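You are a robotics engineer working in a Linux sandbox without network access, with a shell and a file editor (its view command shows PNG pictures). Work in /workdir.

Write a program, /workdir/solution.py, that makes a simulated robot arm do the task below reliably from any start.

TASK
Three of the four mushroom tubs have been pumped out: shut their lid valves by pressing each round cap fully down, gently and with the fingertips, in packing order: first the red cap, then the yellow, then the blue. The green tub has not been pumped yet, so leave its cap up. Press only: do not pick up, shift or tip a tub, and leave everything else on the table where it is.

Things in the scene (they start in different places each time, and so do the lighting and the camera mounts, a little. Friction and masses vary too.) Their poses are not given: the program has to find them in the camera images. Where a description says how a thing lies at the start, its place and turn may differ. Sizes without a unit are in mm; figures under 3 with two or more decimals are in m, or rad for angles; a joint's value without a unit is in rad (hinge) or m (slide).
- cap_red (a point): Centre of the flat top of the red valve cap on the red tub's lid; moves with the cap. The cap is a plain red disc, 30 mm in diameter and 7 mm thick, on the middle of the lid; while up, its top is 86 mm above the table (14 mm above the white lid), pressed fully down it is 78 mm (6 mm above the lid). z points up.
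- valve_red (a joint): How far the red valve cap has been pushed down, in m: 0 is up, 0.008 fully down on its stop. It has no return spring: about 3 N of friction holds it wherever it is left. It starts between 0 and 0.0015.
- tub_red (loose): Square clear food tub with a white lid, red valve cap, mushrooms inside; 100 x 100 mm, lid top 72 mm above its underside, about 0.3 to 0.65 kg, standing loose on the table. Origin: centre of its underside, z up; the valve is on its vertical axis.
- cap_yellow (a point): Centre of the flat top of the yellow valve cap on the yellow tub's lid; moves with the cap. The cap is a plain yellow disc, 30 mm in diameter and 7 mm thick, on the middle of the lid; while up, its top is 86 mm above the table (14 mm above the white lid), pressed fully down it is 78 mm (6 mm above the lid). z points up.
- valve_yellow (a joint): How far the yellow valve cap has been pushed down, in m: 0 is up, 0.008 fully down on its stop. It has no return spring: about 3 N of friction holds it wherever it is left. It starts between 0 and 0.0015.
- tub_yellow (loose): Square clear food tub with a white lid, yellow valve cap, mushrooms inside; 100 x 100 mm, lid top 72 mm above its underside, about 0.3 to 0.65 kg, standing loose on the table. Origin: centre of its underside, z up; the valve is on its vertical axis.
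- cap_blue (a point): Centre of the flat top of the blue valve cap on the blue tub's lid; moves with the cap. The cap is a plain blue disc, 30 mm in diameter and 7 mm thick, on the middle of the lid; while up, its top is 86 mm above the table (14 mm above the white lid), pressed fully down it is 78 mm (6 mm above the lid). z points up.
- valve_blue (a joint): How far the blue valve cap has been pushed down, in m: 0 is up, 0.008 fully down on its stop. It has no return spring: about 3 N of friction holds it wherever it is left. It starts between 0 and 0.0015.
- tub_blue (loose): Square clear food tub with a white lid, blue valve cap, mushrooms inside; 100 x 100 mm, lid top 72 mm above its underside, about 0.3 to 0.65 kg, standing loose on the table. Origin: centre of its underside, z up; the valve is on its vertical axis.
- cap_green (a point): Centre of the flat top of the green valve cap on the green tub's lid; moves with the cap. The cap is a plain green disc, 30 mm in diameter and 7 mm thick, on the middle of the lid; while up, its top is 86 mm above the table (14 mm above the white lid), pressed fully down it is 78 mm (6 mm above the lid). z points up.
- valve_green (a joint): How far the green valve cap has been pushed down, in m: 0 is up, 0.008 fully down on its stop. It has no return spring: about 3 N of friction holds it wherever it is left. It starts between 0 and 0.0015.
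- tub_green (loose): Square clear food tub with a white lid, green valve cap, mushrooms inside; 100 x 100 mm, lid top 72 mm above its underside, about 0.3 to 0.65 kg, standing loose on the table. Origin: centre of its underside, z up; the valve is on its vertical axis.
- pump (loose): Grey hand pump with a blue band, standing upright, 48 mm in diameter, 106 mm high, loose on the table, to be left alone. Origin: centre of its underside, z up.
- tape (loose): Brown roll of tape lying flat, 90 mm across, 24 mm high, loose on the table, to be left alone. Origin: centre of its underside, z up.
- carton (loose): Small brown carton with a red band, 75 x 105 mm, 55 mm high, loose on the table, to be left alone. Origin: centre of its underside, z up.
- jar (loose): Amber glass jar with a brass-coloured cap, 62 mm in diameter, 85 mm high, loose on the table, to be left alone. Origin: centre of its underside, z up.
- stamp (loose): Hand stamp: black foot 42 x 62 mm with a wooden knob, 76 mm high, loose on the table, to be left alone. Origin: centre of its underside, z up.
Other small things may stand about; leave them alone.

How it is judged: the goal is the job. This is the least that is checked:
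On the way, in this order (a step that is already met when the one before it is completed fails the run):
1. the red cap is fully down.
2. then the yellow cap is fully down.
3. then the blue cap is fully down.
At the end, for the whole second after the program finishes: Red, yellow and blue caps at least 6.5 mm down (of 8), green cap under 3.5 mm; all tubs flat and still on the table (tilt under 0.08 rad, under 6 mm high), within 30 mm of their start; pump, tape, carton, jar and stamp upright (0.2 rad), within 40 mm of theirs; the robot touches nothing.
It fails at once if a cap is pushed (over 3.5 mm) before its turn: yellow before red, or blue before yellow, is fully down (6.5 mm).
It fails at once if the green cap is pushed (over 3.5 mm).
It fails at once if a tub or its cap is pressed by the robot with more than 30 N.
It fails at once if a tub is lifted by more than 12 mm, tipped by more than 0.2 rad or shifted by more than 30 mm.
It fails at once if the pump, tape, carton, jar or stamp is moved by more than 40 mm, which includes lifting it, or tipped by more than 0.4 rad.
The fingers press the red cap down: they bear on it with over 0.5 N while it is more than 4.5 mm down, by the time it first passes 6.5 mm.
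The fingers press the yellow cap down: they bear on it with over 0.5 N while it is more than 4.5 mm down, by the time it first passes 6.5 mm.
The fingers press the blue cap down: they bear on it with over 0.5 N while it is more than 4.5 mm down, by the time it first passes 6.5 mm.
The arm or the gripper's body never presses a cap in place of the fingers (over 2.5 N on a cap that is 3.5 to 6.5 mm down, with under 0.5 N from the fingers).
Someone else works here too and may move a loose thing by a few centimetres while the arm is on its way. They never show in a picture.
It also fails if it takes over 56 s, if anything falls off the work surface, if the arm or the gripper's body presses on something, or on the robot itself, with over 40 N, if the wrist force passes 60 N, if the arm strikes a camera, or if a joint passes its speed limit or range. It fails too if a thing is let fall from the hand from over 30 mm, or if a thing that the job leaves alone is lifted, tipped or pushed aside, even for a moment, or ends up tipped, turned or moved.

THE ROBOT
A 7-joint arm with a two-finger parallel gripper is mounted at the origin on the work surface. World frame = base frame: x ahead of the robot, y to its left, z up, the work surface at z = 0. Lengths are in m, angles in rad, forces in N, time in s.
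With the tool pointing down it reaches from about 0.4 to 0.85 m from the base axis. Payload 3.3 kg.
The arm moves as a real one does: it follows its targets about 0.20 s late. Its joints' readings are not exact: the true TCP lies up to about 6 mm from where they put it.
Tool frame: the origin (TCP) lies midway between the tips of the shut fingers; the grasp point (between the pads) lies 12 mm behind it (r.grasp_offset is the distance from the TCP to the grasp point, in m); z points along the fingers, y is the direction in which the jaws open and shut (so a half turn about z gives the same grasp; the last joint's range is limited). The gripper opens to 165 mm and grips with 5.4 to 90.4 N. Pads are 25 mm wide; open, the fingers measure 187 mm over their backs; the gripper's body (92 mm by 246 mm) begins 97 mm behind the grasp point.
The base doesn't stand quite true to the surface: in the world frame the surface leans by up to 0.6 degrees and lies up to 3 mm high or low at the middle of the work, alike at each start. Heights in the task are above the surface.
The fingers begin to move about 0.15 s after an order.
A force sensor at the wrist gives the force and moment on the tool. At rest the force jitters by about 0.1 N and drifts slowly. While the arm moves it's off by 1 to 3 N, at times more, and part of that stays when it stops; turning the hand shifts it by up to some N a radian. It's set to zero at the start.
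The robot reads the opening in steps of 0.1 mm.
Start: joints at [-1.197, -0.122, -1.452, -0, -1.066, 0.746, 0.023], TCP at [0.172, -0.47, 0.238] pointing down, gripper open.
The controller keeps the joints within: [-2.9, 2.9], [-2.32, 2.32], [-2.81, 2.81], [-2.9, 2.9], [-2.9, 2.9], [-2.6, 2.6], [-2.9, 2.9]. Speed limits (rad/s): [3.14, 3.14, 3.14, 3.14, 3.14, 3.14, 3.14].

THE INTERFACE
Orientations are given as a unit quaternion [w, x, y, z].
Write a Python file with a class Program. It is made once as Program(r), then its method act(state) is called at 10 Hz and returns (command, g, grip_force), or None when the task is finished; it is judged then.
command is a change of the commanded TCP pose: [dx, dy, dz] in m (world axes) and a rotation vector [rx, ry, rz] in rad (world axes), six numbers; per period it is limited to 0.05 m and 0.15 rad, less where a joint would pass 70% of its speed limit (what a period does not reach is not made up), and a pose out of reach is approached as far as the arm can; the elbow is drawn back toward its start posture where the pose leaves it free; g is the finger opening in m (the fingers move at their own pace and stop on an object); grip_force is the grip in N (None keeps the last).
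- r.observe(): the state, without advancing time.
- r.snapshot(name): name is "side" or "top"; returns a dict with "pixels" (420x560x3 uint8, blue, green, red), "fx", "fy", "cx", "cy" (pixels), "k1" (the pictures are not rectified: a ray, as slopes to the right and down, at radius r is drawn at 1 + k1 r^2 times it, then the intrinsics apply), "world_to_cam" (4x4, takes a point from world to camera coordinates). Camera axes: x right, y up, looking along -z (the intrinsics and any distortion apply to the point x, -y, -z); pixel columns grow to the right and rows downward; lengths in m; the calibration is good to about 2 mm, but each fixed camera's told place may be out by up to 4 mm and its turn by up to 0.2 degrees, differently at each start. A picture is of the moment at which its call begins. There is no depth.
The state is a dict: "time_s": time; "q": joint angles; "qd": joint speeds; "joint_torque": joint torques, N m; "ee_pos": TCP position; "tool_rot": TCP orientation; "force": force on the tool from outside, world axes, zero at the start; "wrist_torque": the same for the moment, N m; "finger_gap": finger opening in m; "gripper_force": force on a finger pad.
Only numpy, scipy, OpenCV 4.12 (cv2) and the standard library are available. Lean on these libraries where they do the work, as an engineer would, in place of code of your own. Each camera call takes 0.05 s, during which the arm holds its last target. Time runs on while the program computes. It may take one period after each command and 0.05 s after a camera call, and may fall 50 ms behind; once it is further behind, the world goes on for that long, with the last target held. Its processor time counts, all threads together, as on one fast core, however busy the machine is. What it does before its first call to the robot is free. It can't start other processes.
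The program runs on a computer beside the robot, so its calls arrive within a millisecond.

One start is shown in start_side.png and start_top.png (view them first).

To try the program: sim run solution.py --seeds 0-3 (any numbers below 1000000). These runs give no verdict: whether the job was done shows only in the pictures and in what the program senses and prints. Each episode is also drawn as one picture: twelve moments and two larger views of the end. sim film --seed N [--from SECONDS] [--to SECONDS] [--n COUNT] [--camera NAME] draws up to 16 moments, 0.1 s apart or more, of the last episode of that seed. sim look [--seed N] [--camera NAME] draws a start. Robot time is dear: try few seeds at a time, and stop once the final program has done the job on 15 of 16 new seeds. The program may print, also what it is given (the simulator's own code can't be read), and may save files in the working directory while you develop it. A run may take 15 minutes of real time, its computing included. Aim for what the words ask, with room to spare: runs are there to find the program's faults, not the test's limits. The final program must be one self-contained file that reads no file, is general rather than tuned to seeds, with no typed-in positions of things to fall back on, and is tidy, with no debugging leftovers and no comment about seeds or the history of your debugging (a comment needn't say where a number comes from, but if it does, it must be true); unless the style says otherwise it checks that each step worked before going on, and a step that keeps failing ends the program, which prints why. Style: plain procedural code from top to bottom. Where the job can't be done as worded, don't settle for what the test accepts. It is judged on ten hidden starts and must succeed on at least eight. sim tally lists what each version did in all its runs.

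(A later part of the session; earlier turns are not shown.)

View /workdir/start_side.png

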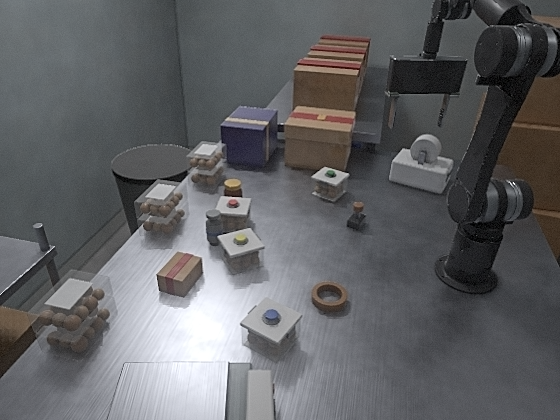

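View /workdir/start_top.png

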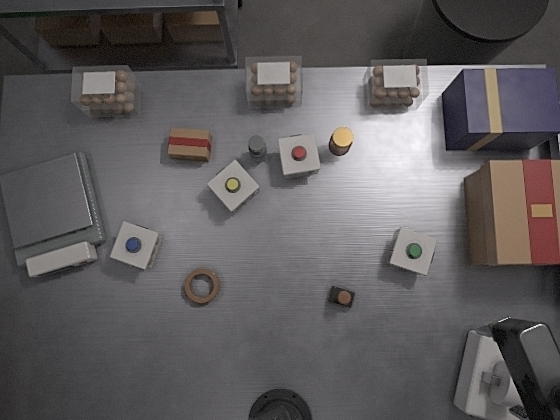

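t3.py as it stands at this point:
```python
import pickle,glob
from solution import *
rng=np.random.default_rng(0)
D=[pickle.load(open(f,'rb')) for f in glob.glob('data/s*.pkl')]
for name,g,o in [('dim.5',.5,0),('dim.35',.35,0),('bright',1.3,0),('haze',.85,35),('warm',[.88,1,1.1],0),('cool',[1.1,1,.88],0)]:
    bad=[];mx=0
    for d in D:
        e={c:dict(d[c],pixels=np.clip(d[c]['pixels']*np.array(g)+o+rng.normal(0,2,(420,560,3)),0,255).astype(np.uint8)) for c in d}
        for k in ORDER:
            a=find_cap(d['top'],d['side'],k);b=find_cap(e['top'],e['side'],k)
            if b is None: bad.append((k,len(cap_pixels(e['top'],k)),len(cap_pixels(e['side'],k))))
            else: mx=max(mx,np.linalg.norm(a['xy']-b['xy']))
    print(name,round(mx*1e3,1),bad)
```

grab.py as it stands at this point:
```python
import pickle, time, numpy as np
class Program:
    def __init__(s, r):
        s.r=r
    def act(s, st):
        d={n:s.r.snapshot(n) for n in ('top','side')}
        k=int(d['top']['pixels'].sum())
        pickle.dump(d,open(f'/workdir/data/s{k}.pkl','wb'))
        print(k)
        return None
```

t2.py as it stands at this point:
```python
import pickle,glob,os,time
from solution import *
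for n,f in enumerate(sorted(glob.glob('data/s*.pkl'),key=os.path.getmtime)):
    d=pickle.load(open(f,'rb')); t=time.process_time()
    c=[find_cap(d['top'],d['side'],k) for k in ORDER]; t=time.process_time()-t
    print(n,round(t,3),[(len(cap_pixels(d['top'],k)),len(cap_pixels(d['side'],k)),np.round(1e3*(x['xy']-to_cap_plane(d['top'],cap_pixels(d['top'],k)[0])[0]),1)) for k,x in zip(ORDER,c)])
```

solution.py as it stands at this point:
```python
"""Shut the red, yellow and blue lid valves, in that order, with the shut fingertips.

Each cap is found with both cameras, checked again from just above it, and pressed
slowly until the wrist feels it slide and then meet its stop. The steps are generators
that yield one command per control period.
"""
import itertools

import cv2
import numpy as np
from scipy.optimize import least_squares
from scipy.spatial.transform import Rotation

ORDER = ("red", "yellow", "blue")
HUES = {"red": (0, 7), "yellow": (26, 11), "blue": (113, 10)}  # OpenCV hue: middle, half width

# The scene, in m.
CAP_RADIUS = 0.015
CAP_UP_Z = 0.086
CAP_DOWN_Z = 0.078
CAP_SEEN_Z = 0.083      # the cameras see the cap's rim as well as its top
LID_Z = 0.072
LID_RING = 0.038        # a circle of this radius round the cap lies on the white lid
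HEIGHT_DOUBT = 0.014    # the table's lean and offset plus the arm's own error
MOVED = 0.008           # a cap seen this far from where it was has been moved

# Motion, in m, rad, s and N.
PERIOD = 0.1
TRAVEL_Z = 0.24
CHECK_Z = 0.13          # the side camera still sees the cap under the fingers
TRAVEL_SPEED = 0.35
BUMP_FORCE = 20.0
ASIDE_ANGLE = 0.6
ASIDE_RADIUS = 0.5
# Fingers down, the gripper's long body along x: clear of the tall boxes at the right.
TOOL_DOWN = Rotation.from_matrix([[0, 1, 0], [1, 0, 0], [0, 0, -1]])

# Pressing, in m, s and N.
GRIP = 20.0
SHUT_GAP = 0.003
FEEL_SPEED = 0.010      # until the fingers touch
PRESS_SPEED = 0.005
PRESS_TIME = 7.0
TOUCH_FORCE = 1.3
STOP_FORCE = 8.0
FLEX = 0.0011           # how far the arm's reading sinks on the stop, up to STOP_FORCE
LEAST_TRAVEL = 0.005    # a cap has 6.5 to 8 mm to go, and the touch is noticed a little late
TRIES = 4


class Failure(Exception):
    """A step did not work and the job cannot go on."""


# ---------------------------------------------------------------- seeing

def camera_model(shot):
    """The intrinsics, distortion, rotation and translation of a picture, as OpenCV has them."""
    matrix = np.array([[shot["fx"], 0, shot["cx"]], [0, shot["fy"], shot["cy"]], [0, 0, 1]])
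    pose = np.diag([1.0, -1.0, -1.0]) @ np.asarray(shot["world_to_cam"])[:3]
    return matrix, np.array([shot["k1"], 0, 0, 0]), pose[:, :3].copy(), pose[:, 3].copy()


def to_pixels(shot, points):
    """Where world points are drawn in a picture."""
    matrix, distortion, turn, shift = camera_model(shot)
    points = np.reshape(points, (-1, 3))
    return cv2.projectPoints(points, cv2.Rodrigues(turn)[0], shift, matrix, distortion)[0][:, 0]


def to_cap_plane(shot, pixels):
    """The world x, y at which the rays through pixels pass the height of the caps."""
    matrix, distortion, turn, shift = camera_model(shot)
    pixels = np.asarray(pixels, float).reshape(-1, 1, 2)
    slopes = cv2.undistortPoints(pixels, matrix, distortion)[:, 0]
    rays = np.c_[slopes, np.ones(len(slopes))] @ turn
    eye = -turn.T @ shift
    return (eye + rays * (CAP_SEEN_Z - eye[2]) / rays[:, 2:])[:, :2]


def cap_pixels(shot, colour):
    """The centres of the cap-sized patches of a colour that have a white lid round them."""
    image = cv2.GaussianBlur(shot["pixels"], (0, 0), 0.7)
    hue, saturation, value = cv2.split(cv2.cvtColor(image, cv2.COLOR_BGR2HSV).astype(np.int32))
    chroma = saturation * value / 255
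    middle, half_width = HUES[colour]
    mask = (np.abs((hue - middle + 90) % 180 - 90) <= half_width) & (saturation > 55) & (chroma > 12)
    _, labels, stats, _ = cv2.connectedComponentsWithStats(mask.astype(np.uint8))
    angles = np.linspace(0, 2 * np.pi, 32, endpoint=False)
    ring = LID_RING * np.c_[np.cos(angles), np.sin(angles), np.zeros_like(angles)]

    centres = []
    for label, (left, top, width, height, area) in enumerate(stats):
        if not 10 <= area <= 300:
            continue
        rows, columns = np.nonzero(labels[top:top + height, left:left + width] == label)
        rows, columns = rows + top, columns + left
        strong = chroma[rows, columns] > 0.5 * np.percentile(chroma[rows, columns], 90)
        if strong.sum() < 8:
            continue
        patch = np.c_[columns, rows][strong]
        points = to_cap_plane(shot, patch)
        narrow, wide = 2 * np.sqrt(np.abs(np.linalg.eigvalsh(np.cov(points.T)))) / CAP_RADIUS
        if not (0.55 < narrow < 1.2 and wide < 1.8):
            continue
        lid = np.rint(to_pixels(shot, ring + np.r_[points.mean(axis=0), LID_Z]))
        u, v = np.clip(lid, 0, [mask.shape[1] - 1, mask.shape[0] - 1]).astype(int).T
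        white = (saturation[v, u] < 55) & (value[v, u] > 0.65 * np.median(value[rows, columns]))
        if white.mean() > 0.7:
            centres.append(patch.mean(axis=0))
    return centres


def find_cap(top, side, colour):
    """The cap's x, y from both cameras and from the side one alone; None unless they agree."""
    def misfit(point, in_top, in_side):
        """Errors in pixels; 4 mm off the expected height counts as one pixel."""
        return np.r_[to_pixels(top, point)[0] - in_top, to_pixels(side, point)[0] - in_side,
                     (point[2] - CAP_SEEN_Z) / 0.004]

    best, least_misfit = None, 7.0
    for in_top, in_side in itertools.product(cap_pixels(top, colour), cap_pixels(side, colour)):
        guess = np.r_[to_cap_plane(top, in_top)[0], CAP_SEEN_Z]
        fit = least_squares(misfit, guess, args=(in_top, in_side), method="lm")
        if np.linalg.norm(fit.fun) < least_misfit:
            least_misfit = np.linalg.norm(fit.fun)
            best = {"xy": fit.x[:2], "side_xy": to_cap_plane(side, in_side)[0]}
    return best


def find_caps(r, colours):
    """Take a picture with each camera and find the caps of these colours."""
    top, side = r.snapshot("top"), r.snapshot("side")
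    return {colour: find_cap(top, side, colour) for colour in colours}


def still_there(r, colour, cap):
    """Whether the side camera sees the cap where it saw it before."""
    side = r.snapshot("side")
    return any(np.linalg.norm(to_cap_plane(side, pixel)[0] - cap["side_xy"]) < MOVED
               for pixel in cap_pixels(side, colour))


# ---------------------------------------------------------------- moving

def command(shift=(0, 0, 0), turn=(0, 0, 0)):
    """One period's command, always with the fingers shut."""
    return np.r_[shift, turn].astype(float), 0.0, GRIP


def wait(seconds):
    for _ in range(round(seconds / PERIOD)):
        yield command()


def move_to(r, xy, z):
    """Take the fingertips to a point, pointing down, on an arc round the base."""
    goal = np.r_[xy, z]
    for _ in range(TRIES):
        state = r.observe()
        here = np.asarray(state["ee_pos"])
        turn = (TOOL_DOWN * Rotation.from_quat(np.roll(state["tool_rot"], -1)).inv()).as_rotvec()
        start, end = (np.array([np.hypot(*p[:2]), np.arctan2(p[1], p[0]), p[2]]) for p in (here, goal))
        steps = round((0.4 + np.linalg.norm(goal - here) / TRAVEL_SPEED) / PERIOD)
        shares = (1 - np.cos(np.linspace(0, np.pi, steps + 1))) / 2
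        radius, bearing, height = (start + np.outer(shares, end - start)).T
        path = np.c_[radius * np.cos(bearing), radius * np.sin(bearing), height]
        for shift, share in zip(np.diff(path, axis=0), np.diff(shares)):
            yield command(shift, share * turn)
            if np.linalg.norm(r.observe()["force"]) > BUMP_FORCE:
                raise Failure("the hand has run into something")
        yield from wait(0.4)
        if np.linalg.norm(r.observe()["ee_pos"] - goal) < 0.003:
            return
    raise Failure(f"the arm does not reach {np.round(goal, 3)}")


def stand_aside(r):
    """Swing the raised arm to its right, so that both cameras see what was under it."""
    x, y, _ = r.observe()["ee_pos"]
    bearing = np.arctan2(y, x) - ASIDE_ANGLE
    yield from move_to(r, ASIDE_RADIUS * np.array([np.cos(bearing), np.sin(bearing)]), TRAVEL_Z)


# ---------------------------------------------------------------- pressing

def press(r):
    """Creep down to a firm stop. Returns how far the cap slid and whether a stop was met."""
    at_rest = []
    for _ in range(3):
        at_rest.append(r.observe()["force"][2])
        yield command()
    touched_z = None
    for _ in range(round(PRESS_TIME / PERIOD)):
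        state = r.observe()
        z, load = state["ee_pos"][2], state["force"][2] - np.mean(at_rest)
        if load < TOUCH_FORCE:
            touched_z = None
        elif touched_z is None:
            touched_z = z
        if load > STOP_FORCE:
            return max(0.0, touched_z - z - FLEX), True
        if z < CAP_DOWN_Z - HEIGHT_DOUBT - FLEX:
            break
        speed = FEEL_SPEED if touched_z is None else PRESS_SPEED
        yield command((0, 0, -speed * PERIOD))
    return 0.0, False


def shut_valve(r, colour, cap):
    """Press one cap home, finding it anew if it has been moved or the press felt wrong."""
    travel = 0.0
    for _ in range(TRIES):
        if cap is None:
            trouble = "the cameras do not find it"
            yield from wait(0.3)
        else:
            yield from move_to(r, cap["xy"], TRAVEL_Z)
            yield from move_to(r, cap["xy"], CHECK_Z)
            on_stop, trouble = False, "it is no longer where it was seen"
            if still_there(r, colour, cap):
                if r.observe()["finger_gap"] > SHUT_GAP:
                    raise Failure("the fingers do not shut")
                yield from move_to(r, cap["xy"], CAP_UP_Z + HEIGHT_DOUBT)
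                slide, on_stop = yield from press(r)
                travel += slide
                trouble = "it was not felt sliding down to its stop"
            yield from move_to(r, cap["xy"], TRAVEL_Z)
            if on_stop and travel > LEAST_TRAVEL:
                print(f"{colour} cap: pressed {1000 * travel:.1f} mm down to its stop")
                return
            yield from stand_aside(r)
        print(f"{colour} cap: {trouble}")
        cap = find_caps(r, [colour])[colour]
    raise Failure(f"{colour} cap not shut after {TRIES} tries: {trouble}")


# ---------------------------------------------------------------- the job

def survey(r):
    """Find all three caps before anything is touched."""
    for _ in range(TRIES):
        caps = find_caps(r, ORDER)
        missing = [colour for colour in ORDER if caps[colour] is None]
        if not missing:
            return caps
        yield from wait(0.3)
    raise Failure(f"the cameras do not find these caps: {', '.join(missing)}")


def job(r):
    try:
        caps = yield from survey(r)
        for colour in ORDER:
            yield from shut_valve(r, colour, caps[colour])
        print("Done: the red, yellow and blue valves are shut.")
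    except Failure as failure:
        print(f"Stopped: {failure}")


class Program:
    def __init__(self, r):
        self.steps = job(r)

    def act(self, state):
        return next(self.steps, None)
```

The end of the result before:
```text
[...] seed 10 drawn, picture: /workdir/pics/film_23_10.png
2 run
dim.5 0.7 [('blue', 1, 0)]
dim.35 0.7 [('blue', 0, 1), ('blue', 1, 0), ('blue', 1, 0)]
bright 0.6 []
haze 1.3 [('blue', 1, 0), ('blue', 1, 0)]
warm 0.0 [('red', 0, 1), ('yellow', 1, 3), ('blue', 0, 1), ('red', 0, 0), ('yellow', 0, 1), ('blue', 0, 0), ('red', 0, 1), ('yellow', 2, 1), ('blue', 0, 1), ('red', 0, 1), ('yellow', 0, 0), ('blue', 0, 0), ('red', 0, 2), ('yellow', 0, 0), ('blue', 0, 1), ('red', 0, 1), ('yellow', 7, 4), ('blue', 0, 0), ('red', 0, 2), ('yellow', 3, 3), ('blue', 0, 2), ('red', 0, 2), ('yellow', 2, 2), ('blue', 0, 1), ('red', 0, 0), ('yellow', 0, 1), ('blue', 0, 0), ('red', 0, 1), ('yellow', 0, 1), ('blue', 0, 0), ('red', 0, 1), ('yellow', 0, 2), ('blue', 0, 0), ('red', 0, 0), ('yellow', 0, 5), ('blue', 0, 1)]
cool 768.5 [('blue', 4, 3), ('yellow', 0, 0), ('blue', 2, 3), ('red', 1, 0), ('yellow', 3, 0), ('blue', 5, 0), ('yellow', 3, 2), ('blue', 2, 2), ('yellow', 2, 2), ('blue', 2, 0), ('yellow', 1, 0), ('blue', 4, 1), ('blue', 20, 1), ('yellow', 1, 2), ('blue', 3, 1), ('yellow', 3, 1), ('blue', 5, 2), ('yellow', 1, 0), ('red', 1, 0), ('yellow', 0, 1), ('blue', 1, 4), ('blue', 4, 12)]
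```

```bash
cd /workdir; python3 - <<'E'
s=open('solution.py').read()
s=s.replace('''def cap_pixels(shot, colour):''','''def balanced(pixels):
    """The picture with the light's tint and strength taken out; most of the scene is grey."""
    grey = np.median(pixels[::6, ::6], axis=(0, 1))
    return cv2.transform(pixels, np.diag(100 / np.maximum(grey, 1)))


def cap_pixels(shot, colour):''').replace('cv2.GaussianBlur(shot["pixels"],','cv2.GaussianBlur(balanced(shot["pixels"]),').replace('(saturation > 55) & (chroma','(saturation > 48) & (chroma')
open('solution.py','w').write(s)
E
python3 t3.py; python3 t2.py; cat > t4.py <<'E'
import pickle,glob
from solution import *
for f in glob.glob('data/r*.pkl'):
    log,sh=pickle.load(open(f,'rb'))
    caps={k:find_cap(sh[0][2],sh[1][2],k) for k in ORDER}; o=[]
    for n,st,d in sh:
        if .12<st['ee_pos'][2]<.14:
            k=min(ORDER,key=lambda k:np.linalg.norm(caps[k]['xy']-st['ee_pos'][:2]))
            o.append(round(1e3*min([np.linalg.norm(to_cap_plane(d,p)[0]-caps[k]['side_xy']) for p in cap_pixels(d,k)]+[9]),1))
    print(*o)
E
python3 t4.py
```

```text
dim.5 488.2 []
dim.35 0.7 []
bright 0.6 []
haze 0.7 []
warm 707.4 []
cool 0.5 []
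0 0.072 [(1, 1, array([ 0.2, -0. ])), (1, 4, array([-0.3, -0.1])), (1, 2, array([-0.4, -0.2]))]
1 0.088 [(1, 1, array([ 0.2, -0.2])), (1, 9, array([ 0.4, -0.1])), (1, 3, array([ 0.6, -0.7]))]
2 0.061 [(1, 1, array([1., 1.])), (1, 1, array([1.4, 0.9])), (1, 2, array([1.6, 0.3]))]
3 0.056 [(1, 1, array([-2.6,  0.4])), (1, 1, array([-4.1, -0.6])), (1, 2, array([-1.7,  0.1]))]
4 0.1 [(1, 2, array([1.9, 2.2])), (5, 3, array([-184.6, -194.2])), (1, 2, array([ 2.7, -0.2]))]
5 0.109 [(1, 1, array([1.3, 0.1])), (3, 7, array([-322.4,  -27.7])), (1, 2, array([0.1, 0.3]))]
6 0.056 [(1, 1, array([0.6, 0.1])), (1, 1, array([1.3, 0.6])), (1, 2, array([0.3, 0.1]))]
7 0.058 [(1, 1, array([2.2, 0.4])), (1, 1, array([2.5, 1.1])), (1, 2, array([2.1, 1. ]))]
8 0.061 [(1, 1, array([-1.9,  2.1])), (1, 1, array([-1. ,  1.2])), (1, 2, array([ 0.4, -0.5]))]
9 0.062 [(1, 1, array([-1.2, -0.6])), (1, 1, array([-1.6, -0.6])), (1, 3, array([-0.6, -0. ]))]
10 0.07 [(1, 1, array([4. , 0.9])), (2, 1, array([ 4. , -0.7])), (2, 2, array([-207.8,  566.7]))]
11 0.107 [(1, 1, array([0., 1.])), (3, 6, array([-476.7,  181.3])), (1, 2, array([-0.7,  1.8]))]
0.2 0.0 0.2
0.3 0.2 0.3
0.2 0.1 0.4
0.0 0.4 0.0
0.8 0.6 1.3
1.0 0.6 0.7 0.0 0.5
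1.1 0.0 0.2
0.6 0.3 0.7 0.6 0.2
0.4 0.8 0.9
```

```bash
cd /workdir; cat > t5.py <<'E'
import pickle,glob
src=open('solution.py').read().replace("centres.append(patch.mean(axis=0))","centres.append(patch.mean(axis=0)); F.append([*points.mean(0),narrow,wide,np.percentile(saturation[rows,columns],90),np.median(saturation[v,u]),np.percentile(saturation[v,u],75),np.median(value[v,u])/np.median(value[rows,columns]),np.median(value[v,u]),white.mean(),np.median((hue[rows,columns]-middle+90)%180-90)])")
F=[];exec(src)
np.set_printoptions(precision=2,suppress=True,linewidth=200)
rng=np.random.default_rng(0)
S={}
for f in glob.glob('data/s*.pkl'):
    d=pickle.load(open(f,'rb'))
    for k in ORDER:
        xy=find_cap(d['top'],d['side'],k)['xy']
        for g in (1,.5,[.88,1,1.1]):
          for c in d:
            F.clear();cap_pixels(dict(d[c],pixels=np.clip(d[c]['pixels']*np.array(g)+rng.normal(0,1,(420,560,3)),0,255).astype(np.uint8)),k)
            for x in F: S.setdefault((k,c,bool(np.linalg.norm(x[:2]-xy)<.04)),[]).append(x)
print('x y narrow wide sat90 lidsat lidsat75 ratio lidv white hue')
for k in sorted(S): a=np.array(S[k]); print(k,len(a));print('  ',a.min(0));print('  ',np.median(a,0));print('  ',a.max(0))
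E
python3 t5.py
```

```text
x y narrow wide sat90 lidsat lidsat75 ratio lidv white hue
('blue', 'side', False) 36
   [ 0.6  -0.2   0.63  0.95 52.    9.   14.    0.68 70.    0.72 -5.  ]
   [ 0.71  0.09  0.95  1.45 86.5  15.25 22.    0.92 85.5   0.94 -2.  ]
   [  0.75   0.19   1.17   1.79  94.    42.5   52.25   1.34 108.5    1.     7.  ]
('blue', 'side', True) 36
   [  0.39  -0.36   0.82   1.1   87.     2.     3.     1.22 153.     0.91  -2.  ]
   [  0.53  -0.17   0.92   1.32 125.8    7.5    9.     1.52 174.75   0.97  -1.  ]
   [  0.65   0.39   1.03   1.57 150.7   16.5   18.     1.78 206.     1.     3.  ]
('blue', 'top', False) 2
   [ 0.71 -0.59  0.64  1.3  53.   34.5  47.25  1.01 68.    0.75  5.  ]
   [ 0.72 -0.53  0.65  1.43 53.   40.5  51.25  1.02 70.25  0.81  5.  ]
   [ 0.74 -0.47  0.67  1.56 53.   46.5  55.25  1.02 72.5   0.88  5.  ]
('blue', 'top', True) 36
   [  0.39  -0.37   0.9    0.93 105.     2.     2.     1.34 131.5    1.    -3.  ]
   [  0.53  -0.18   0.95   0.99 130.     8.     9.12   1.51 157.     1.    -1.  ]
   [  0.64   0.38   0.98   1.02 143.    19.    21.     1.64 181.     1.     1.  ]
('red', 'side', False) 6
   [ 0.21 -0.12  0.62  0.92 52.    8.   24.25  0.93 79.5   0.75  0.  ]
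   [ 0.7  -0.04  0.84  1.13 65.9  15.75 32.62  1.19 87.    0.78  6.  ]
   [ 0.72  0.06  0.96  1.77 81.   24.   44.25  1.29 89.5   1.    7.  ]
('red', 'side', True) 36
   [  0.43  -0.28   0.86   1.04  98.5    2.     3.     1.2  150.     0.94  -1.5 ]
   [  0.56   0.02   0.91   1.21 127.3    7.     9.     1.33 175.5    1.     0.  ]
   [  0.71   0.34   0.98   1.53 143.6   15.    17.     1.57 204.5    1.     1.  ]
('red', 'top', True) 36
   [  0.43  -0.28   0.91   0.94 107.     2.     2.     1.25 140.     1.    -1.  ]
   [  0.57   0.01   0.94   0.97 128.1    8.     8.12   1.44 156.75   1.     0.  ]
   [  0.7    0.33   0.97   1.01 146.7   19.    20.     1.6  168.     1.     1.  ]
('yellow', 'side', False) 56
   [ -0.23  -0.4    0.57   0.69  52.     8.5   21.75   0.72  72.     0.72 -11.  ]
   [  0.85   0.04   0.74   1.36  56.    27.5   43.25   0.88 112.25   0.84 -10.  ]
   [  0.97   0.55   1.13   1.78 108.5   48.    66.75   1.48 143.5    1.    -8.  ]
('yellow', 'side', True) 36
   [  0.41  -0.2    0.86   1.08  85.     1.     1.5    1.   147.5    0.91  -4.  ]
   [  0.54   0.02   0.92   1.22  96.     7.25   8.5    1.05 177.     1.     0.  ]
   [  0.68   0.37   0.95   1.57 116.    15.    18.     1.13 201.5    1.     7.5 ]
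('yellow', 'top', False) 38
   [  0.34  -0.49   0.56   0.61  51.     9.5   13.     0.79  55.     0.72 -11.  ]
   [  0.86  -0.21   0.74   1.19  56.    19.5   39.62   0.98 107.25   0.95 -10.  ]
   [  1.03   0.51   1.08   1.78  87.    40.    55.     1.2  138.5    1.    -8.  ]
('yellow', 'top', True) 36
   [  0.41  -0.2    0.9    0.95  92.     2.     2.     1.05 119.     1.    -5.  ]
   [  0.54   0.01   0.94   0.97 100.7    8.     9.     1.14 157.     1.     1.  ]
   [  0.68   0.37   0.99   1.05 110.1   18.    19.     1.26 176.     1.     4.  ]
```

```bash
cd /workdir; sed -i 's/if strong.sum() < 8:/if strong.sum() < 8 or np.percentile(saturation[rows, columns], 90) < 68:/; s/(0.55 < narrow < 1.2 and wide < 1.8)/(0.65 < narrow < 1.2 and wide < 2.0)/; s/saturation\[v, u\] < 55/saturation[v, u] < 40/' solution.py; grep -n "strong.sum\|narrow <\|v, u\] <" solution.py; python3 t3.py; python3 t2.py; python3 t4.py
```

```text
105:        if strong.sum() < 8 or np.percentile(saturation[rows, columns], 90) < 68:
110:        if not (0.65 < narrow < 1.2 and wide < 2.0):
114:        white = (saturation[v, u] < 40) & (value[v, u] > 0.65 * np.median(value[rows, columns]))
dim.5 0.8 []
dim.35 0.7 []
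bright 0.6 []
haze 0.7 [('blue', 1, 0)]
warm 0.5 []
cool 0.5 []
0 0.066 [(1, 1, array([ 0.2, -0. ])), (1, 1, array([-0.3, -0.1])), (1, 2, array([-0.4, -0.2]))]
1 0.067 [(1, 1, array([ 0.2, -0.2])), (1, 1, array([ 0.4, -0.1])), (1, 2, array([ 0.6, -0.7]))]
2 0.069 [(1, 1, array([1., 1.])), (1, 1, array([1.4, 0.9])), (1, 2, array([1.6, 0.3]))]
3 0.058 [(1, 1, array([-2.6,  0.4])), (1, 1, array([-4.1, -0.6])), (1, 2, array([-1.7,  0.1]))]
4 0.07 [(1, 1, array([1.9, 2.2])), (2, 1, array([2.6, 0.9])), (1, 2, array([ 2.7, -0.2]))]
5 0.063 [(1, 1, array([1.3, 0.1])), (1, 1, array([0.6, 0.5])), (1, 1, array([0.1, 0.3]))]
6 0.065 [(1, 1, array([0.6, 0.1])), (1, 1, array([1.3, 0.6])), (1, 2, array([0.3, 0.1]))]
7 0.066 [(1, 1, array([2.2, 0.4])), (1, 1, array([2.5, 1.1])), (1, 2, array([2.1, 1. ]))]
8 0.072 [(1, 1, array([-1.9,  2.1])), (1, 1, array([-1. ,  1.2])), (1, 2, array([ 0.4, -0.5]))]
9 0.07 [(1, 1, array([-1.2, -0.6])), (1, 1, array([-1.6, -0.6])), (1, 2, array([-0.6, -0. ]))]
10 0.061 [(1, 1, array([4. , 0.9])), (1, 1, array([ 4. , -0.7])), (1, 2, array([3.5, 0.2]))]
11 0.065 [(1, 1, array([0., 1.])), (1, 1, array([-0.6,  0.6])), (1, 1, array([-0.7,  1.8]))]
0.2 0.0 0.2
0.3 0.2 0.3
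0.2 0.1 0.4
0.0 0.4 0.0
0.8 0.6 1.3
1.0 0.6 0.7 0.0 0.5
1.1 0.0 0.2
0.6 0.3 0.7 0.6 0.2
0.4 0.8 0.9
```

```bash
cd /workdir; sim run solution.py --seeds 100-107
```

```text
seed 100: ran (32.55 s)
  peaks (forces smoothed over 0.04 s; joint_speed as a share of its limit): {'wrist_N': 9.72, 'joint_speed': 0.3}
  printed:
    red cap: pressed 7.4 mm down to its stop
    yellow cap: pressed 7.9 mm down to its stop
    blue cap: pressed 7.0 mm down to its stop
    Done: the red, yellow and blue valves are shut.
seed 101: ran (30.25 s)
  peaks (forces smoothed over 0.04 s; joint_speed as a share of its limit): {'wrist_N': 9.88, 'joint_speed': 0.37}
  printed:
    red cap: pressed 7.2 mm down to its stop
    yellow cap: pressed 6.3 mm down to its stop
    blue cap: pressed 7.4 mm down to its stop
    Done: the red, yellow and blue valves are shut.
seed 102: ran (2.9 s)
  peaks (forces smoothed over 0.04 s; joint_speed as a share of its limit): {'wrist_N': 0.08, 'joint_speed': 0.0}
  printed:
    Stopped: the cameras do not find these caps: red, blue
seed 103: ran (30.65 s)
  peaks (forces smoothed over 0.04 s; joint_speed as a share of its limit): {'wrist_N': 9.61, 'joint_speed': 0.38}
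  printed:
    red cap: pressed 7.8 mm down to its stop
    yellow cap: pressed 6.7 mm down to its stop
    blue cap: pressed 7.2 mm down to its stop
    Done: the red, yellow and blue valves are shut.
seed 104: ran (32.15 s)
  peaks (forces smoothed over 0.04 s; joint_speed as a share of its limit): {'wrist_N': 9.67, 'joint_speed': 0.35}
  printed:
    red cap: pressed 6.9 mm down to its stop
    yellow cap: pressed 6.7 mm down to its stop
    blue cap: pressed 6.9 mm down to its stop
    Done: the red, yellow and blue valves are shut.
seed 105: ran (32.05 s)
  peaks (forces smoothed over 0.04 s; joint_speed as a share of its limit): {'wrist_N': 9.0, 'joint_speed': 0.33}
  printed:
    red cap: pressed 7.1 mm down to its stop
    yellow cap: pressed 6.5 mm down to its stop
    blue cap: pressed 8.0 mm down to its stop
    Done: the red, yellow and blue valves are shut.
seed 106: ran (31.75 s)
  peaks (forces smoothed over 0.04 s; joint_speed as a share of its limit): {'wrist_N': 9.63, 'joint_speed': 0.34}
  printed:
    red cap: pressed 7.5 mm down to its stop
    yellow cap: pressed 7.0 mm down to its stop
    blue cap: pressed 7.4 mm down to its stop
    Done: the red, yellow and blue valves are shut.
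seed 107: ran (31.05 s)
  peaks (forces smoothed over 0.04 s; joint_speed as a share of its limit): {'wrist_N': 9.62, 'joint_speed': 0.37}
  printed:
    red cap: pressed 7.3 mm down to its stop
    yellow cap: pressed 7.5 mm down to its stop
    blue cap: pressed 7.6 mm down to its stop
    Done: the red, yellow and blue valves are shut.
seed 100 drawn, picture: /workdir/pics/film_31_100.png
seed 101 drawn, picture: /workdir/pics/film_31_101.png
seed 102 drawn, picture: /workdir/pics/film_31_102.png
seed 103 drawn, picture: /workdir/pics/film_31_103.png
seed 104 drawn, picture: /workdir/pics/film_31_104.png
seed 105 drawn, picture: /workdir/pics/film_31_105.png
seed 106 drawn, picture: /workdir/pics/film_31_106.png
seed 107 drawn, picture: /workdir/pics/film_31_107.png
8 run
```

```bash
cd /workdir; sim run grab.py --seeds 102; cat > t6.py <<'E'
import pickle,glob,os
from solution import *
d=pickle.load(open(max(glob.glob('data/s*.pkl'),key=os.path.getmtime),'rb'))
for c in d: print(c,np.median(d[c]['pixels'],axis=(0,1)),[cap_pixels(d[c],k) for k in ORDER])
cv2.imwrite('pics/b.png',np.vstack([np.hstack([d[c]['pixels'],balanced(d[c]['pixels'])]) for c in d]))
E
python3 t6.py
```

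View /workdir/pics/b.png

```text
seed 102: ran (1.4 s)
  peaks (forces smoothed over 0.04 s; joint_speed as a share of its limit): {'wrist_N': 0.08, 'joint_speed': 0.0}
  printed:
    68578287
1 run
top [90. 88. 92.] [[array([222.60784314, 250.89215686])], [array([279.93069307, 210.08910891])], [array([154.36842105, 221.81052632])]]
side [95. 92. 94.] [[], [array([272.43589744, 211.64102564])], []]
```

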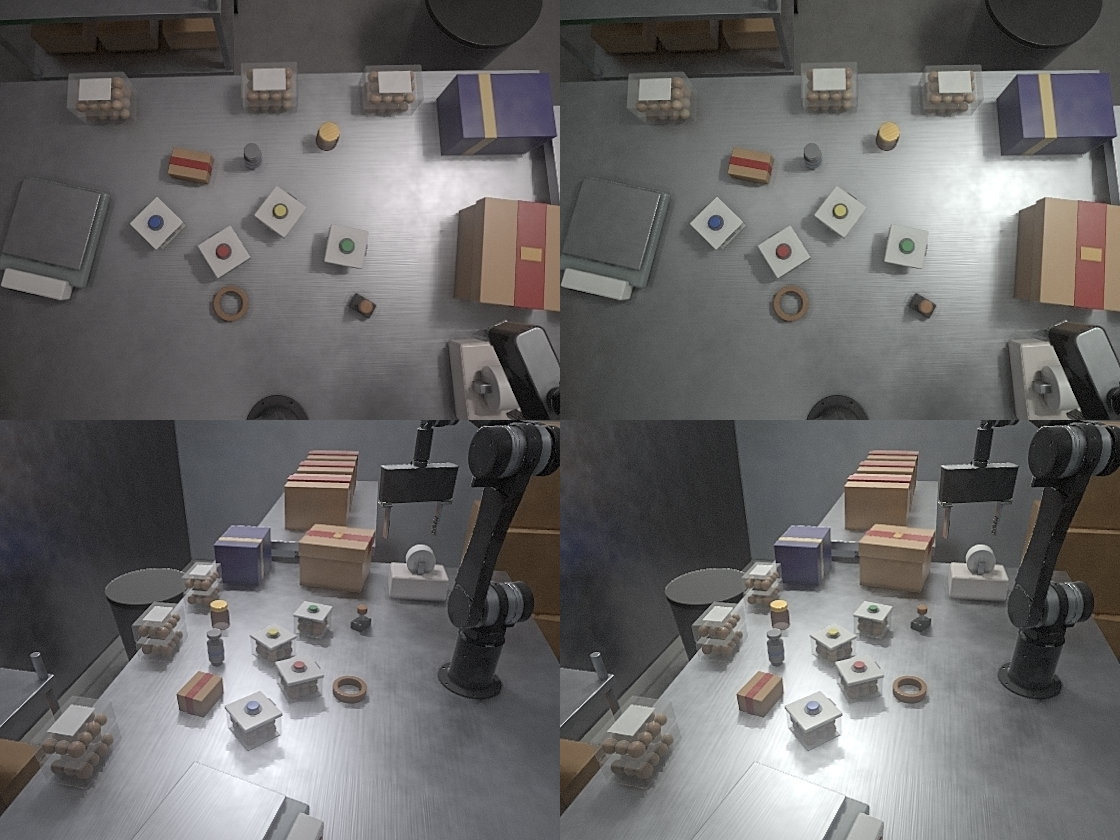

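```bash
cd /workdir; cat > t7.py <<'E'
import pickle
from solution import *
np.set_printoptions(linewidth=200)
d=pickle.load(open('data/s68578287.pkl','rb'))
h=cv2.cvtColor(cv2.GaussianBlur(balanced(d['side']['pixels']),(0,0),.7),cv2.COLOR_BGR2HSV)
for u,v in((299,245),(253,286)):
    for c in range(3): print(h[v-6:v+8,u-8:u+9:2,c].T[[2,4,6]])
E
python3 t7.py; for s in $(seq 200 223); do sim look --seed $s --camera side >/dev/null; cp $(ls -t pics/look* | head -1) data/ls_$s.png;  sim look --seed $s --camera top >/dev/null; cp $(ls -t pics/look* | head -1) data/lt_$s.png; done
python3 - <<'E'
import cv2,numpy as np
for c,(a,b,e,f) in dict(s=(150,370,130,410),t=(110,330,110,470)).items():
    im=[cv2.imread(f'/workdir/data/l{c}_{s}.png')[a:b,e:f] for s in range(200,224)]
    cv2.imwrite(f'/workdir/pics/m_{c}.png',np.vstack([np.hstack(im[i:i+4]) for i in range(0,24,4)]))
E
```

View /workdir/pics/m_s.png

View /workdir/pics/m_t.png

```text
[[ 15   9   5   2   2   2   1   1   0   0   0   0  30  45]
 [ 12   6   3   2   1   1   1   1   1   0   0   0   0  30]
 [ 25  12   7   5   2   3   2   1   2   0   0 170   0  45]]
[[ 8 16 26 39 52 55 54 56 52 31 16  5  2  3]
 [13 24 42 59 68 69 65 60 59 53 32 13  5  2]
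 [ 8 13 21 34 45 52 51 50 42 28 16  8  0  3]]
[[202 205 199 177 168 171 166 136 107 108 114 112 115 158]
 [204 203 178 168 176 182 187 179 135  97  96 100 102 124]
 [201 204 202 182 166 161 150 127 109 101  97  94 101 149]]
[[105 110 111 112 113 112 112 111 112 113 113 112 109 108]
 [106 111 111 112 112 113 113 112 113 114 114 111 113 110]
 [100 106 109 111 112 112 112 113 114 113 112 113 108 105]]
[[10 19 32 40 43 43 40 39 43 48 39 25 18 12]
 [16 28 38 43 44 41 38 35 36 44 44 28 17 13]
 [ 7 14 22 29 33 34 35 41 41 36 24 17 11  9]]
[[210 198 183 183 191 201 208 202 161 123 111 113 112 110]
 [206 189 188 196 202 206 214 221 200 139 111 117 120 116]
 [211 205 193 187 191 194 182 150 118 114 118 119 112 117]]
```

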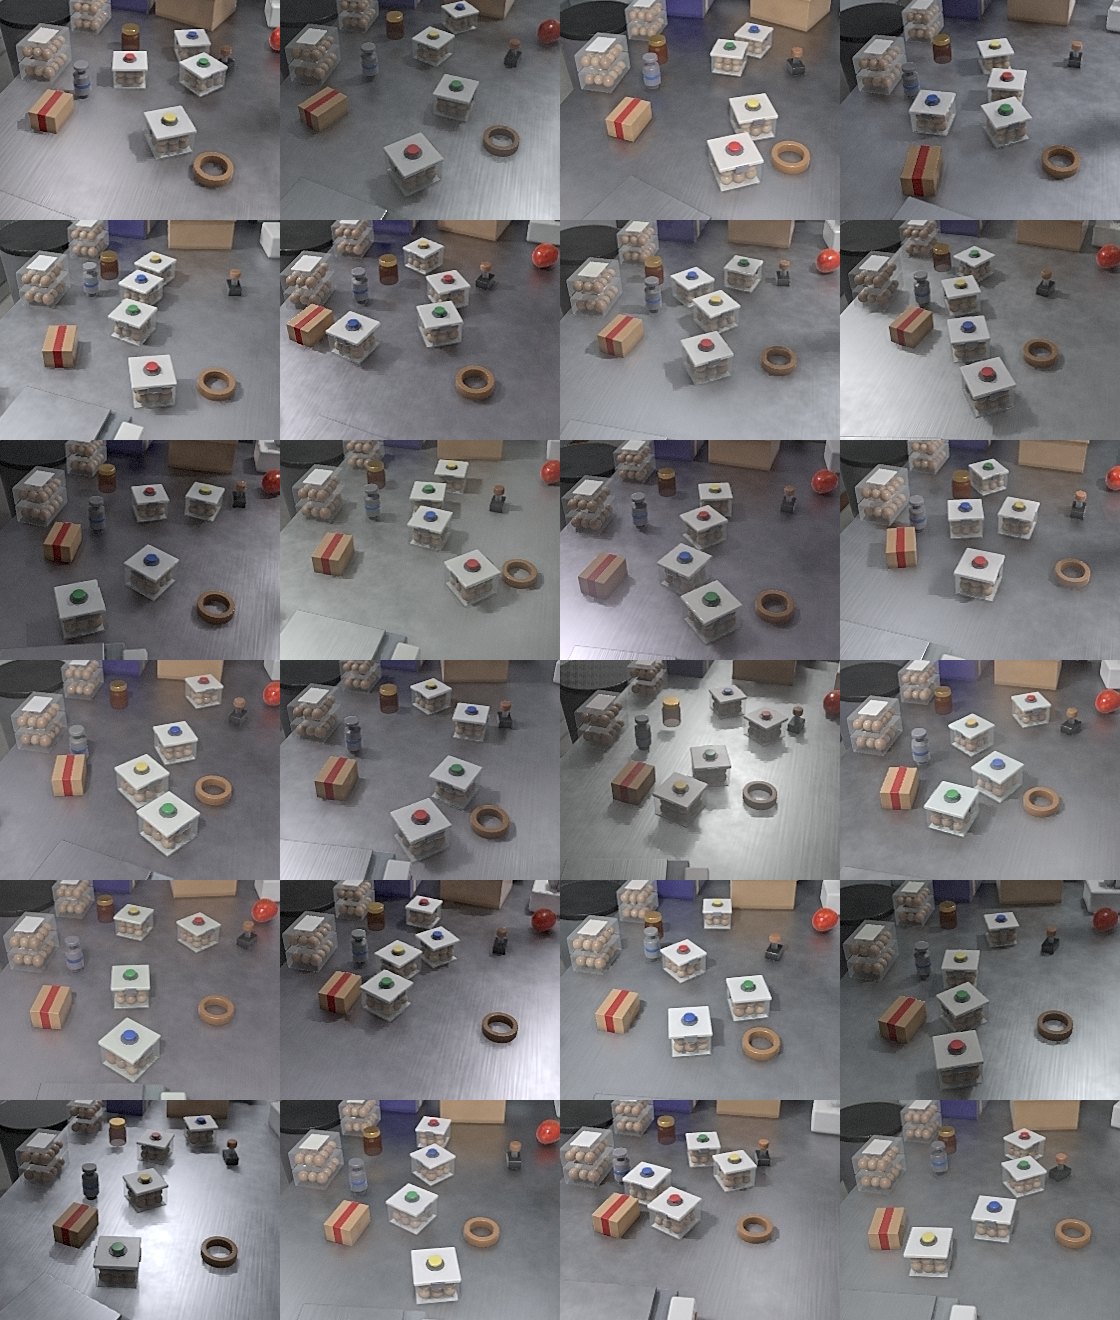

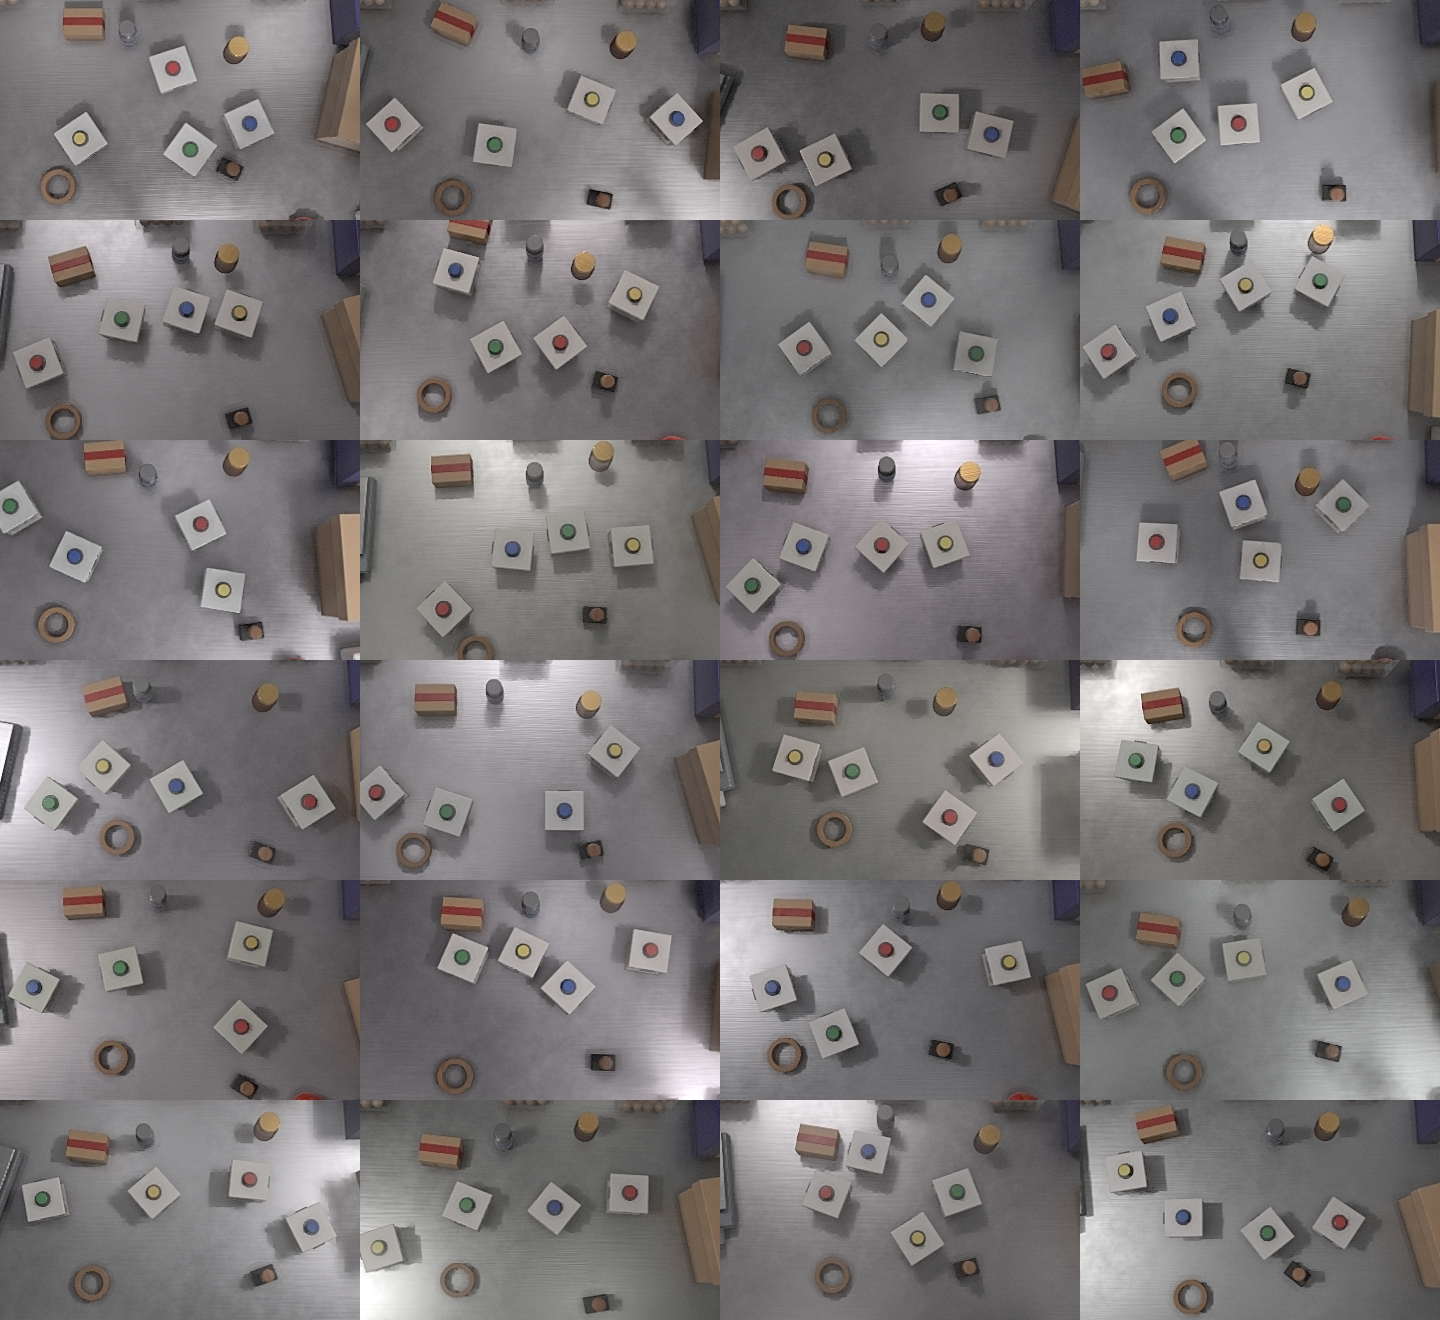

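```bash
cd /workdir; sim run grab.py --seeds 214,220,221,222 | grep -A0 '^    [0-9]'; cp solution.py old.py; python3 - <<'E'
s=open('solution.py').read()
a=s.index('def camera_model'); b=s.index('# ---------------------------------------------------------------- moving')
s=s[:a]+'''def to_pixels(shot, points):
    """Where world points (last axis: x, y, z) are drawn in a picture."""
    pose = np.asarray(shot["world_to_cam"])
    seen = (points @ pose[:3, :3].T + pose[:3, 3]) * [1, -1, -1]
    slopes = seen[..., :2] / seen[..., 2:]
    slopes *= 1 + shot["k1"] * (slopes[..., :1] ** 2 + slopes[..., 1:] ** 2)
    return slopes * [shot["fx"], shot["fy"]] + [shot["cx"], shot["cy"]]


def match_cap(shot, colour, middle, half_size, cell, least_score):
    """The x, y within a rectangle that looks most like the cap on its lid, or None.

    The picture is mapped onto the plane of the caps, and its two colour channels are
    correlated with a disc on a plain ground. The score is normalised, so it holds up
    under shade, glare and tinted light.
    """
    xs, ys = (np.arange(m - h, m + h, cell) for m, h in zip(middle, half_size))
    plane = np.stack(np.broadcast_arrays(xs[:, None], ys[None, :], CAP_SEEN_Z), axis=-1)
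    view = cv2.remap(shot["pixels"], to_pixels(shot, plane).astype(np.float32), None,
                     cv2.INTER_LINEAR, borderMode=cv2.BORDER_REPLICATE)
    chroma = cv2.cvtColor(view, cv2.COLOR_BGR2Lab)[..., 1:].astype(np.float32) - 128

    margin = round(LID_PATCH / cell)
    radius = cell * np.hypot(*np.mgrid[-margin:margin + 1, -margin:margin + 1])
    disc = np.clip(0.5 + (CAP_RADIUS - radius) / EDGE_BLUR, 0, 1)
    hue = np.radians(HUES[colour])
    template = np.dstack([disc * np.cos(hue), disc * np.sin(hue)]).astype(np.float32)

    _, score, _, (column, row) = cv2.minMaxLoc(cv2.matchTemplate(chroma, template, cv2.TM_CCOEFF_NORMED))
    return plane[row + margin, column + margin, :2] if score > least_score else None


def match_from_side(side, colour, xy):
    """The cap's place near xy as the side camera has it, or None."""
    return match_cap(side, colour, xy, NEARBY, FINE_CELL, SIDE_SCORE)


def find_cap(top, side, colour):
    """The cap's x, y and, if the side camera sees it too, where that one has it; or None."""
    top_xy = match_cap(top, colour, REACH_MIDDLE, REACH_HALF_SIZE, COARSE_CELL, TOP_SCORE)
    if top_xy is not None:
        top_xy = match_cap(top, colour, top_xy, NEARBY, FINE_CELL, TOP_SCORE)
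    if top_xy is None:
        return None
    side_xy = match_from_side(side, colour, top_xy)

    def misfit(point):
        """Errors in pixels; 4 mm off the expected height counts as one pixel."""
        errors = [to_pixels(shot, point) - to_pixels(shot, np.r_[xy, CAP_SEEN_Z])
                  for shot, xy in ((top, top_xy), (side, side_xy))]
        return np.append(errors, (point[2] - CAP_SEEN_Z) / 0.004)

    if side_xy is not None:
        fit = least_squares(misfit, np.r_[top_xy, CAP_SEEN_Z], method="lm")
        if np.linalg.norm(fit.fun) < MOST_MISFIT:
            return {"xy": fit.x[:2], "side_xy": side_xy}
    return {"xy": top_xy, "side_xy": None}


def find_caps(r, colours):
    """Find the caps of these colours with both cameras, looking again if one is missing."""
    for _ in range(TRIES):
        top, side = r.snapshot("top"), r.snapshot("side")
        caps = {colour: find_cap(top, side, colour) for colour in colours}
        missing = [colour for colour in colours if caps[colour] is None]
        if not missing:
            return caps
        yield from wait(0.3)
    raise Failure(f"the cameras do not find these caps: {', '.join(missing)}")


def seems_moved(r, colour, cap):
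    """Whether the side camera, having seen the cap before, no longer sees it there."""
    if cap["side_xy"] is None:
        return False
    side_xy = match_from_side(r.snapshot("side"), colour, cap["xy"])
    return side_xy is None or np.linalg.norm(side_xy - cap["side_xy"]) > MOVED


'''+s[b:]
a=s.index('def shut_valve'); b=s.index('class Program')
s=s[:a]+'''def shut_valve(r, colour, cap):
    """Press one cap home, finding it anew if it has been moved or the press felt wrong."""
    travel = 0.0
    for _ in range(TRIES):
        yield from move_to(r, cap["xy"], TRAVEL_Z)
        yield from move_to(r, cap["xy"], CHECK_Z)
        if r.observe()["finger_gap"] > SHUT_GAP:
            raise Failure("the fingers do not shut")
        if seems_moved(r, colour, cap):
            on_stop, trouble = False, "it is no longer seen where it was"
        else:
            yield from move_to(r, cap["xy"], CAP_UP_Z + HEIGHT_DOUBT)
            slide, on_stop = yield from press(r)
            travel += slide
            trouble = "it was not felt sliding down to its stop"
        yield from move_to(r, cap["xy"], TRAVEL_Z)
        if on_stop and travel > LEAST_TRAVEL:
            print(f"{colour} cap: pressed {1000 * travel:.1f} mm down to its stop")
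            return

        print(f"{colour} cap: {trouble}; looking again")
        yield from stand_aside(r)
        old_xy = cap["xy"]
        cap = (yield from find_caps(r, [colour]))[colour]
        if np.linalg.norm(cap["xy"] - old_xy) < MOVED / 2:
            cap["side_xy"] = None  # it has not moved: the side view is not to be trusted
    raise Failure(f"{colour} cap not shut after {TRIES} tries: {trouble}")


# ---------------------------------------------------------------- the job

def job(r):
    try:
        caps = yield from find_caps(r, ORDER)
        for colour in ORDER:
            yield from shut_valve(r, colour, caps[colour])
        print("Done: the red, yellow and blue valves are shut.")
    except Failure as failure:
        print(f"Stopped: {failure}")


'''+s[b:]
s=s.replace('import itertools\n\n','')
import re
s=re.sub(r'HUES = .*\n','TRIES = 4\n',s,1).replace('late\nTRIES = 4\n','late\n')
s=re.sub(r'CAP_SEEN_Z = .*\nLID_Z = .*\nLID_RING = .*\n','',s)
s=re.sub(r'MOVED = .*\n','''
# Seeing, in m unless noted.
HUES = {"red": 27, "yellow": 97, "blue": -76}  # degrees in the Lab a-b plane
CAP_SEEN_Z = 0.083      # the cameras see the cap's rim as well as its top
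LID_PATCH = 0.033       # half the side of a square that lies on the lid at any turn
EDGE_BLUR = 0.008
REACH_MIDDLE, REACH_HALF_SIZE = (0.55, 0.0), (0.35, 0.65)
NEARBY = (0.085, 0.085)
COARSE_CELL, FINE_CELL = 0.003, 0.001
TOP_SCORE, SIDE_SCORE = 0.85, 0.6  # least correlation
MOST_MISFIT = 7.0       # pixels, between the two cameras
MOVED = 0.008           # a cap seen this far from where it was has been moved
''',s)
open('solution.py','w').write(s)
E
cat > t8.py <<'E'
import pickle,glob,os,time,old
src=open('solution.py').read().replace("    return plane[row","    m=cv2.matchTemplate(chroma, template, cv2.TM_CCOEFF_NORMED); cv2.circle(m,(column,row),int(.03/cell),0,-1); c=chroma[row+margin,column+margin]-np.median(chroma[row,column:column+2*margin],0); F.append((score,m.max(),np.degrees(np.arctan2(c[1],c[0]))))\n    return plane[row")
F=[];exec(src)
import solution
np.set_printoptions(precision=0,suppress=True,linewidth=200)
for f in sorted(glob.glob('data/s*.pkl'),key=os.path.getmtime):
    d=pickle.load(open(f,'rb')); o=''
    for k in ORDER:
        F.clear(); c=find_cap(d['top'],d['side'],k); p=old.find_cap(d['top'],d['side'],k)
        o+=f"| {F[0][0]:.2f}/{F[0][1]:.2f} h{F[0][2]:4.0f} s{F[-1][0]:.2f}/{F[-1][1]:.2f} {c and c['side_xy'] is not None:d} {1e3*np.linalg.norm(c['xy']-p['xy']) if p else -1:4.1f} "
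    t=time.process_time();[solution.find_cap(d['top'],d['side'],k) for k in ORDER]
    print(o,round(time.process_time()-t,2))
for f in glob.glob('data/r*.pkl'):
    log,sh=pickle.load(open(f,'rb'))
    caps={k:find_cap(sh[0][2],sh[1][2],k) for k in ORDER}; o=[]
    for n,st,d in sh:
        if .12<st['ee_pos'][2]<.14:
            k=min(ORDER,key=lambda k:np.linalg.norm(caps[k]['xy']-st['ee_pos'][:2]))
            o.append(round(1e3*np.linalg.norm(match_from_side(d,k,caps[k]['xy'])-caps[k]['side_xy']),1))
    print(*o)
E
python3 t8.py
```

```text
    68481389
--
    74028980
--
    73509028
--
    69490307
| 0.96/0.72 h  22 s0.92/0.18 1  0.3 | 0.96/0.81 h  88 s0.87/0.41 1  0.5 | 0.96/0.58 h -76 s0.83/0.20 1  0.2  0.06
| 0.96/0.84 h  21 s0.95/0.07 1  0.4 | 0.97/0.71 h  99 s0.90/0.06 1  0.2 | 0.96/0.75 h -74 s0.94/0.19 1  0.3  0.06
| 0.98/0.78 h  25 s0.94/0.21 1  0.1 | 0.97/0.76 h  92 s0.91/0.20 1  0.5 | 0.97/0.61 h -74 s0.88/0.20 1  0.3  0.06
| 0.98/0.81 h  24 s0.95/0.08 1  0.3 | 0.96/0.73 h 100 s0.98/0.44 1  0.1 | 0.97/0.62 h -76 s0.88/0.12 1  0.6  0.06
| 0.97/0.72 h  24 s0.97/0.02 1  0.4 | 0.97/0.80 h  92 s0.90/0.12 1  0.1 | 0.97/0.57 h -79 s0.84/0.23 1  0.1  0.06
| 0.98/0.69 h  26 s0.88/0.15 1  0.3 | 0.98/0.81 h  92 s0.92/0.18 1  0.3 | 0.97/0.48 h -75 s0.97/0.28 1  0.5  0.07
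| 0.97/0.73 h  22 s0.92/0.18 1  0.4 | 0.98/0.82 h  97 s0.92/0.17 1  0.2 | 0.97/0.46 h -75 s0.90/0.18 1  0.7  0.07
| 0.97/0.82 h  27 s0.90/0.37 1  0.4 | 0.97/0.73 h  96 s0.94/0.13 1  0.1 | 0.97/0.66 h -73 s0.97/0.22 1  0.3  0.06
| 0.97/0.81 h  22 s0.97/0.00 1  0.4 | 0.96/0.73 h  88 s0.92/0.26 1  0.4 | 0.97/0.54 h -80 s0.83/0.21 1  0.3  0.06
| 0.96/0.58 h  21 s0.93/0.07 1  0.4 | 0.97/0.64 h  97 s0.93/0.32 1  0.2 | 0.97/0.45 h -73 s0.88/0.35 1  0.2  0.06
| 0.96/0.80 h  18 s0.93/0.04 1  0.1 | 0.97/0.75 h 100 s0.97/0.24 1  0.7 | 0.97/0.59 h -73 s0.94/0.34 1  0.2  0.06
| 0.97/0.78 h  24 s0.93/0.15 1  0.4 | 0.97/0.76 h 103 s0.89/0.16 1  0.3 | 0.97/0.48 h -77 s0.96/0.24 1  0.3  0.06
| 0.97/0.78 h  21 s0.95/0.15 1 -1.0 | 0.97/0.78 h 102 s0.90/0.19 1  0.3 | 0.97/0.45 h -76 s0.94/0.36 1 -1.0  0.06
| 0.97/0.78 h  20 s0.88/0.11 1  0.4 | 0.97/0.78 h  92 s0.91/0.24 1  0.1 | 0.97/0.51 h -79 s0.85/0.21 1  0.3  0.06
| 0.97/0.84 h  21 s0.88/0.19 1 -1.0 | 0.98/0.70 h  94 s0.96/0.34 1  0.7 | 0.97/0.56 h -77 s0.85/0.16 1 -1.0  0.06
| 0.97/0.84 h  24 s0.88/0.20 1  0.4 | 0.97/0.70 h 101 s0.97/0.24 1 -1.0 | 0.97/0.64 h -78 s0.91/0.29 1  0.4  0.06
| 0.97/0.78 h  23 s0.96/0.33 1  0.6 | 0.97/0.78 h  94 s0.90/0.17 1  0.3 | 0.98/0.43 h -77 s0.93/0.43 1  0.2  0.06
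0.4 0.3 0.5
0.9 0.9 0.5
0.7 0.6 0.9
0.8 0.5 0.4
1.0 0.1 0.5
0.2 0.2 0.4 0.9 0.9
0.8 0.4 1.0
1.0 1.0 0.6 0.7 0.7
0.5 0.5 0.2
<stdin>:128: DeprecationWarning: 'count' is passed as positional argument
```

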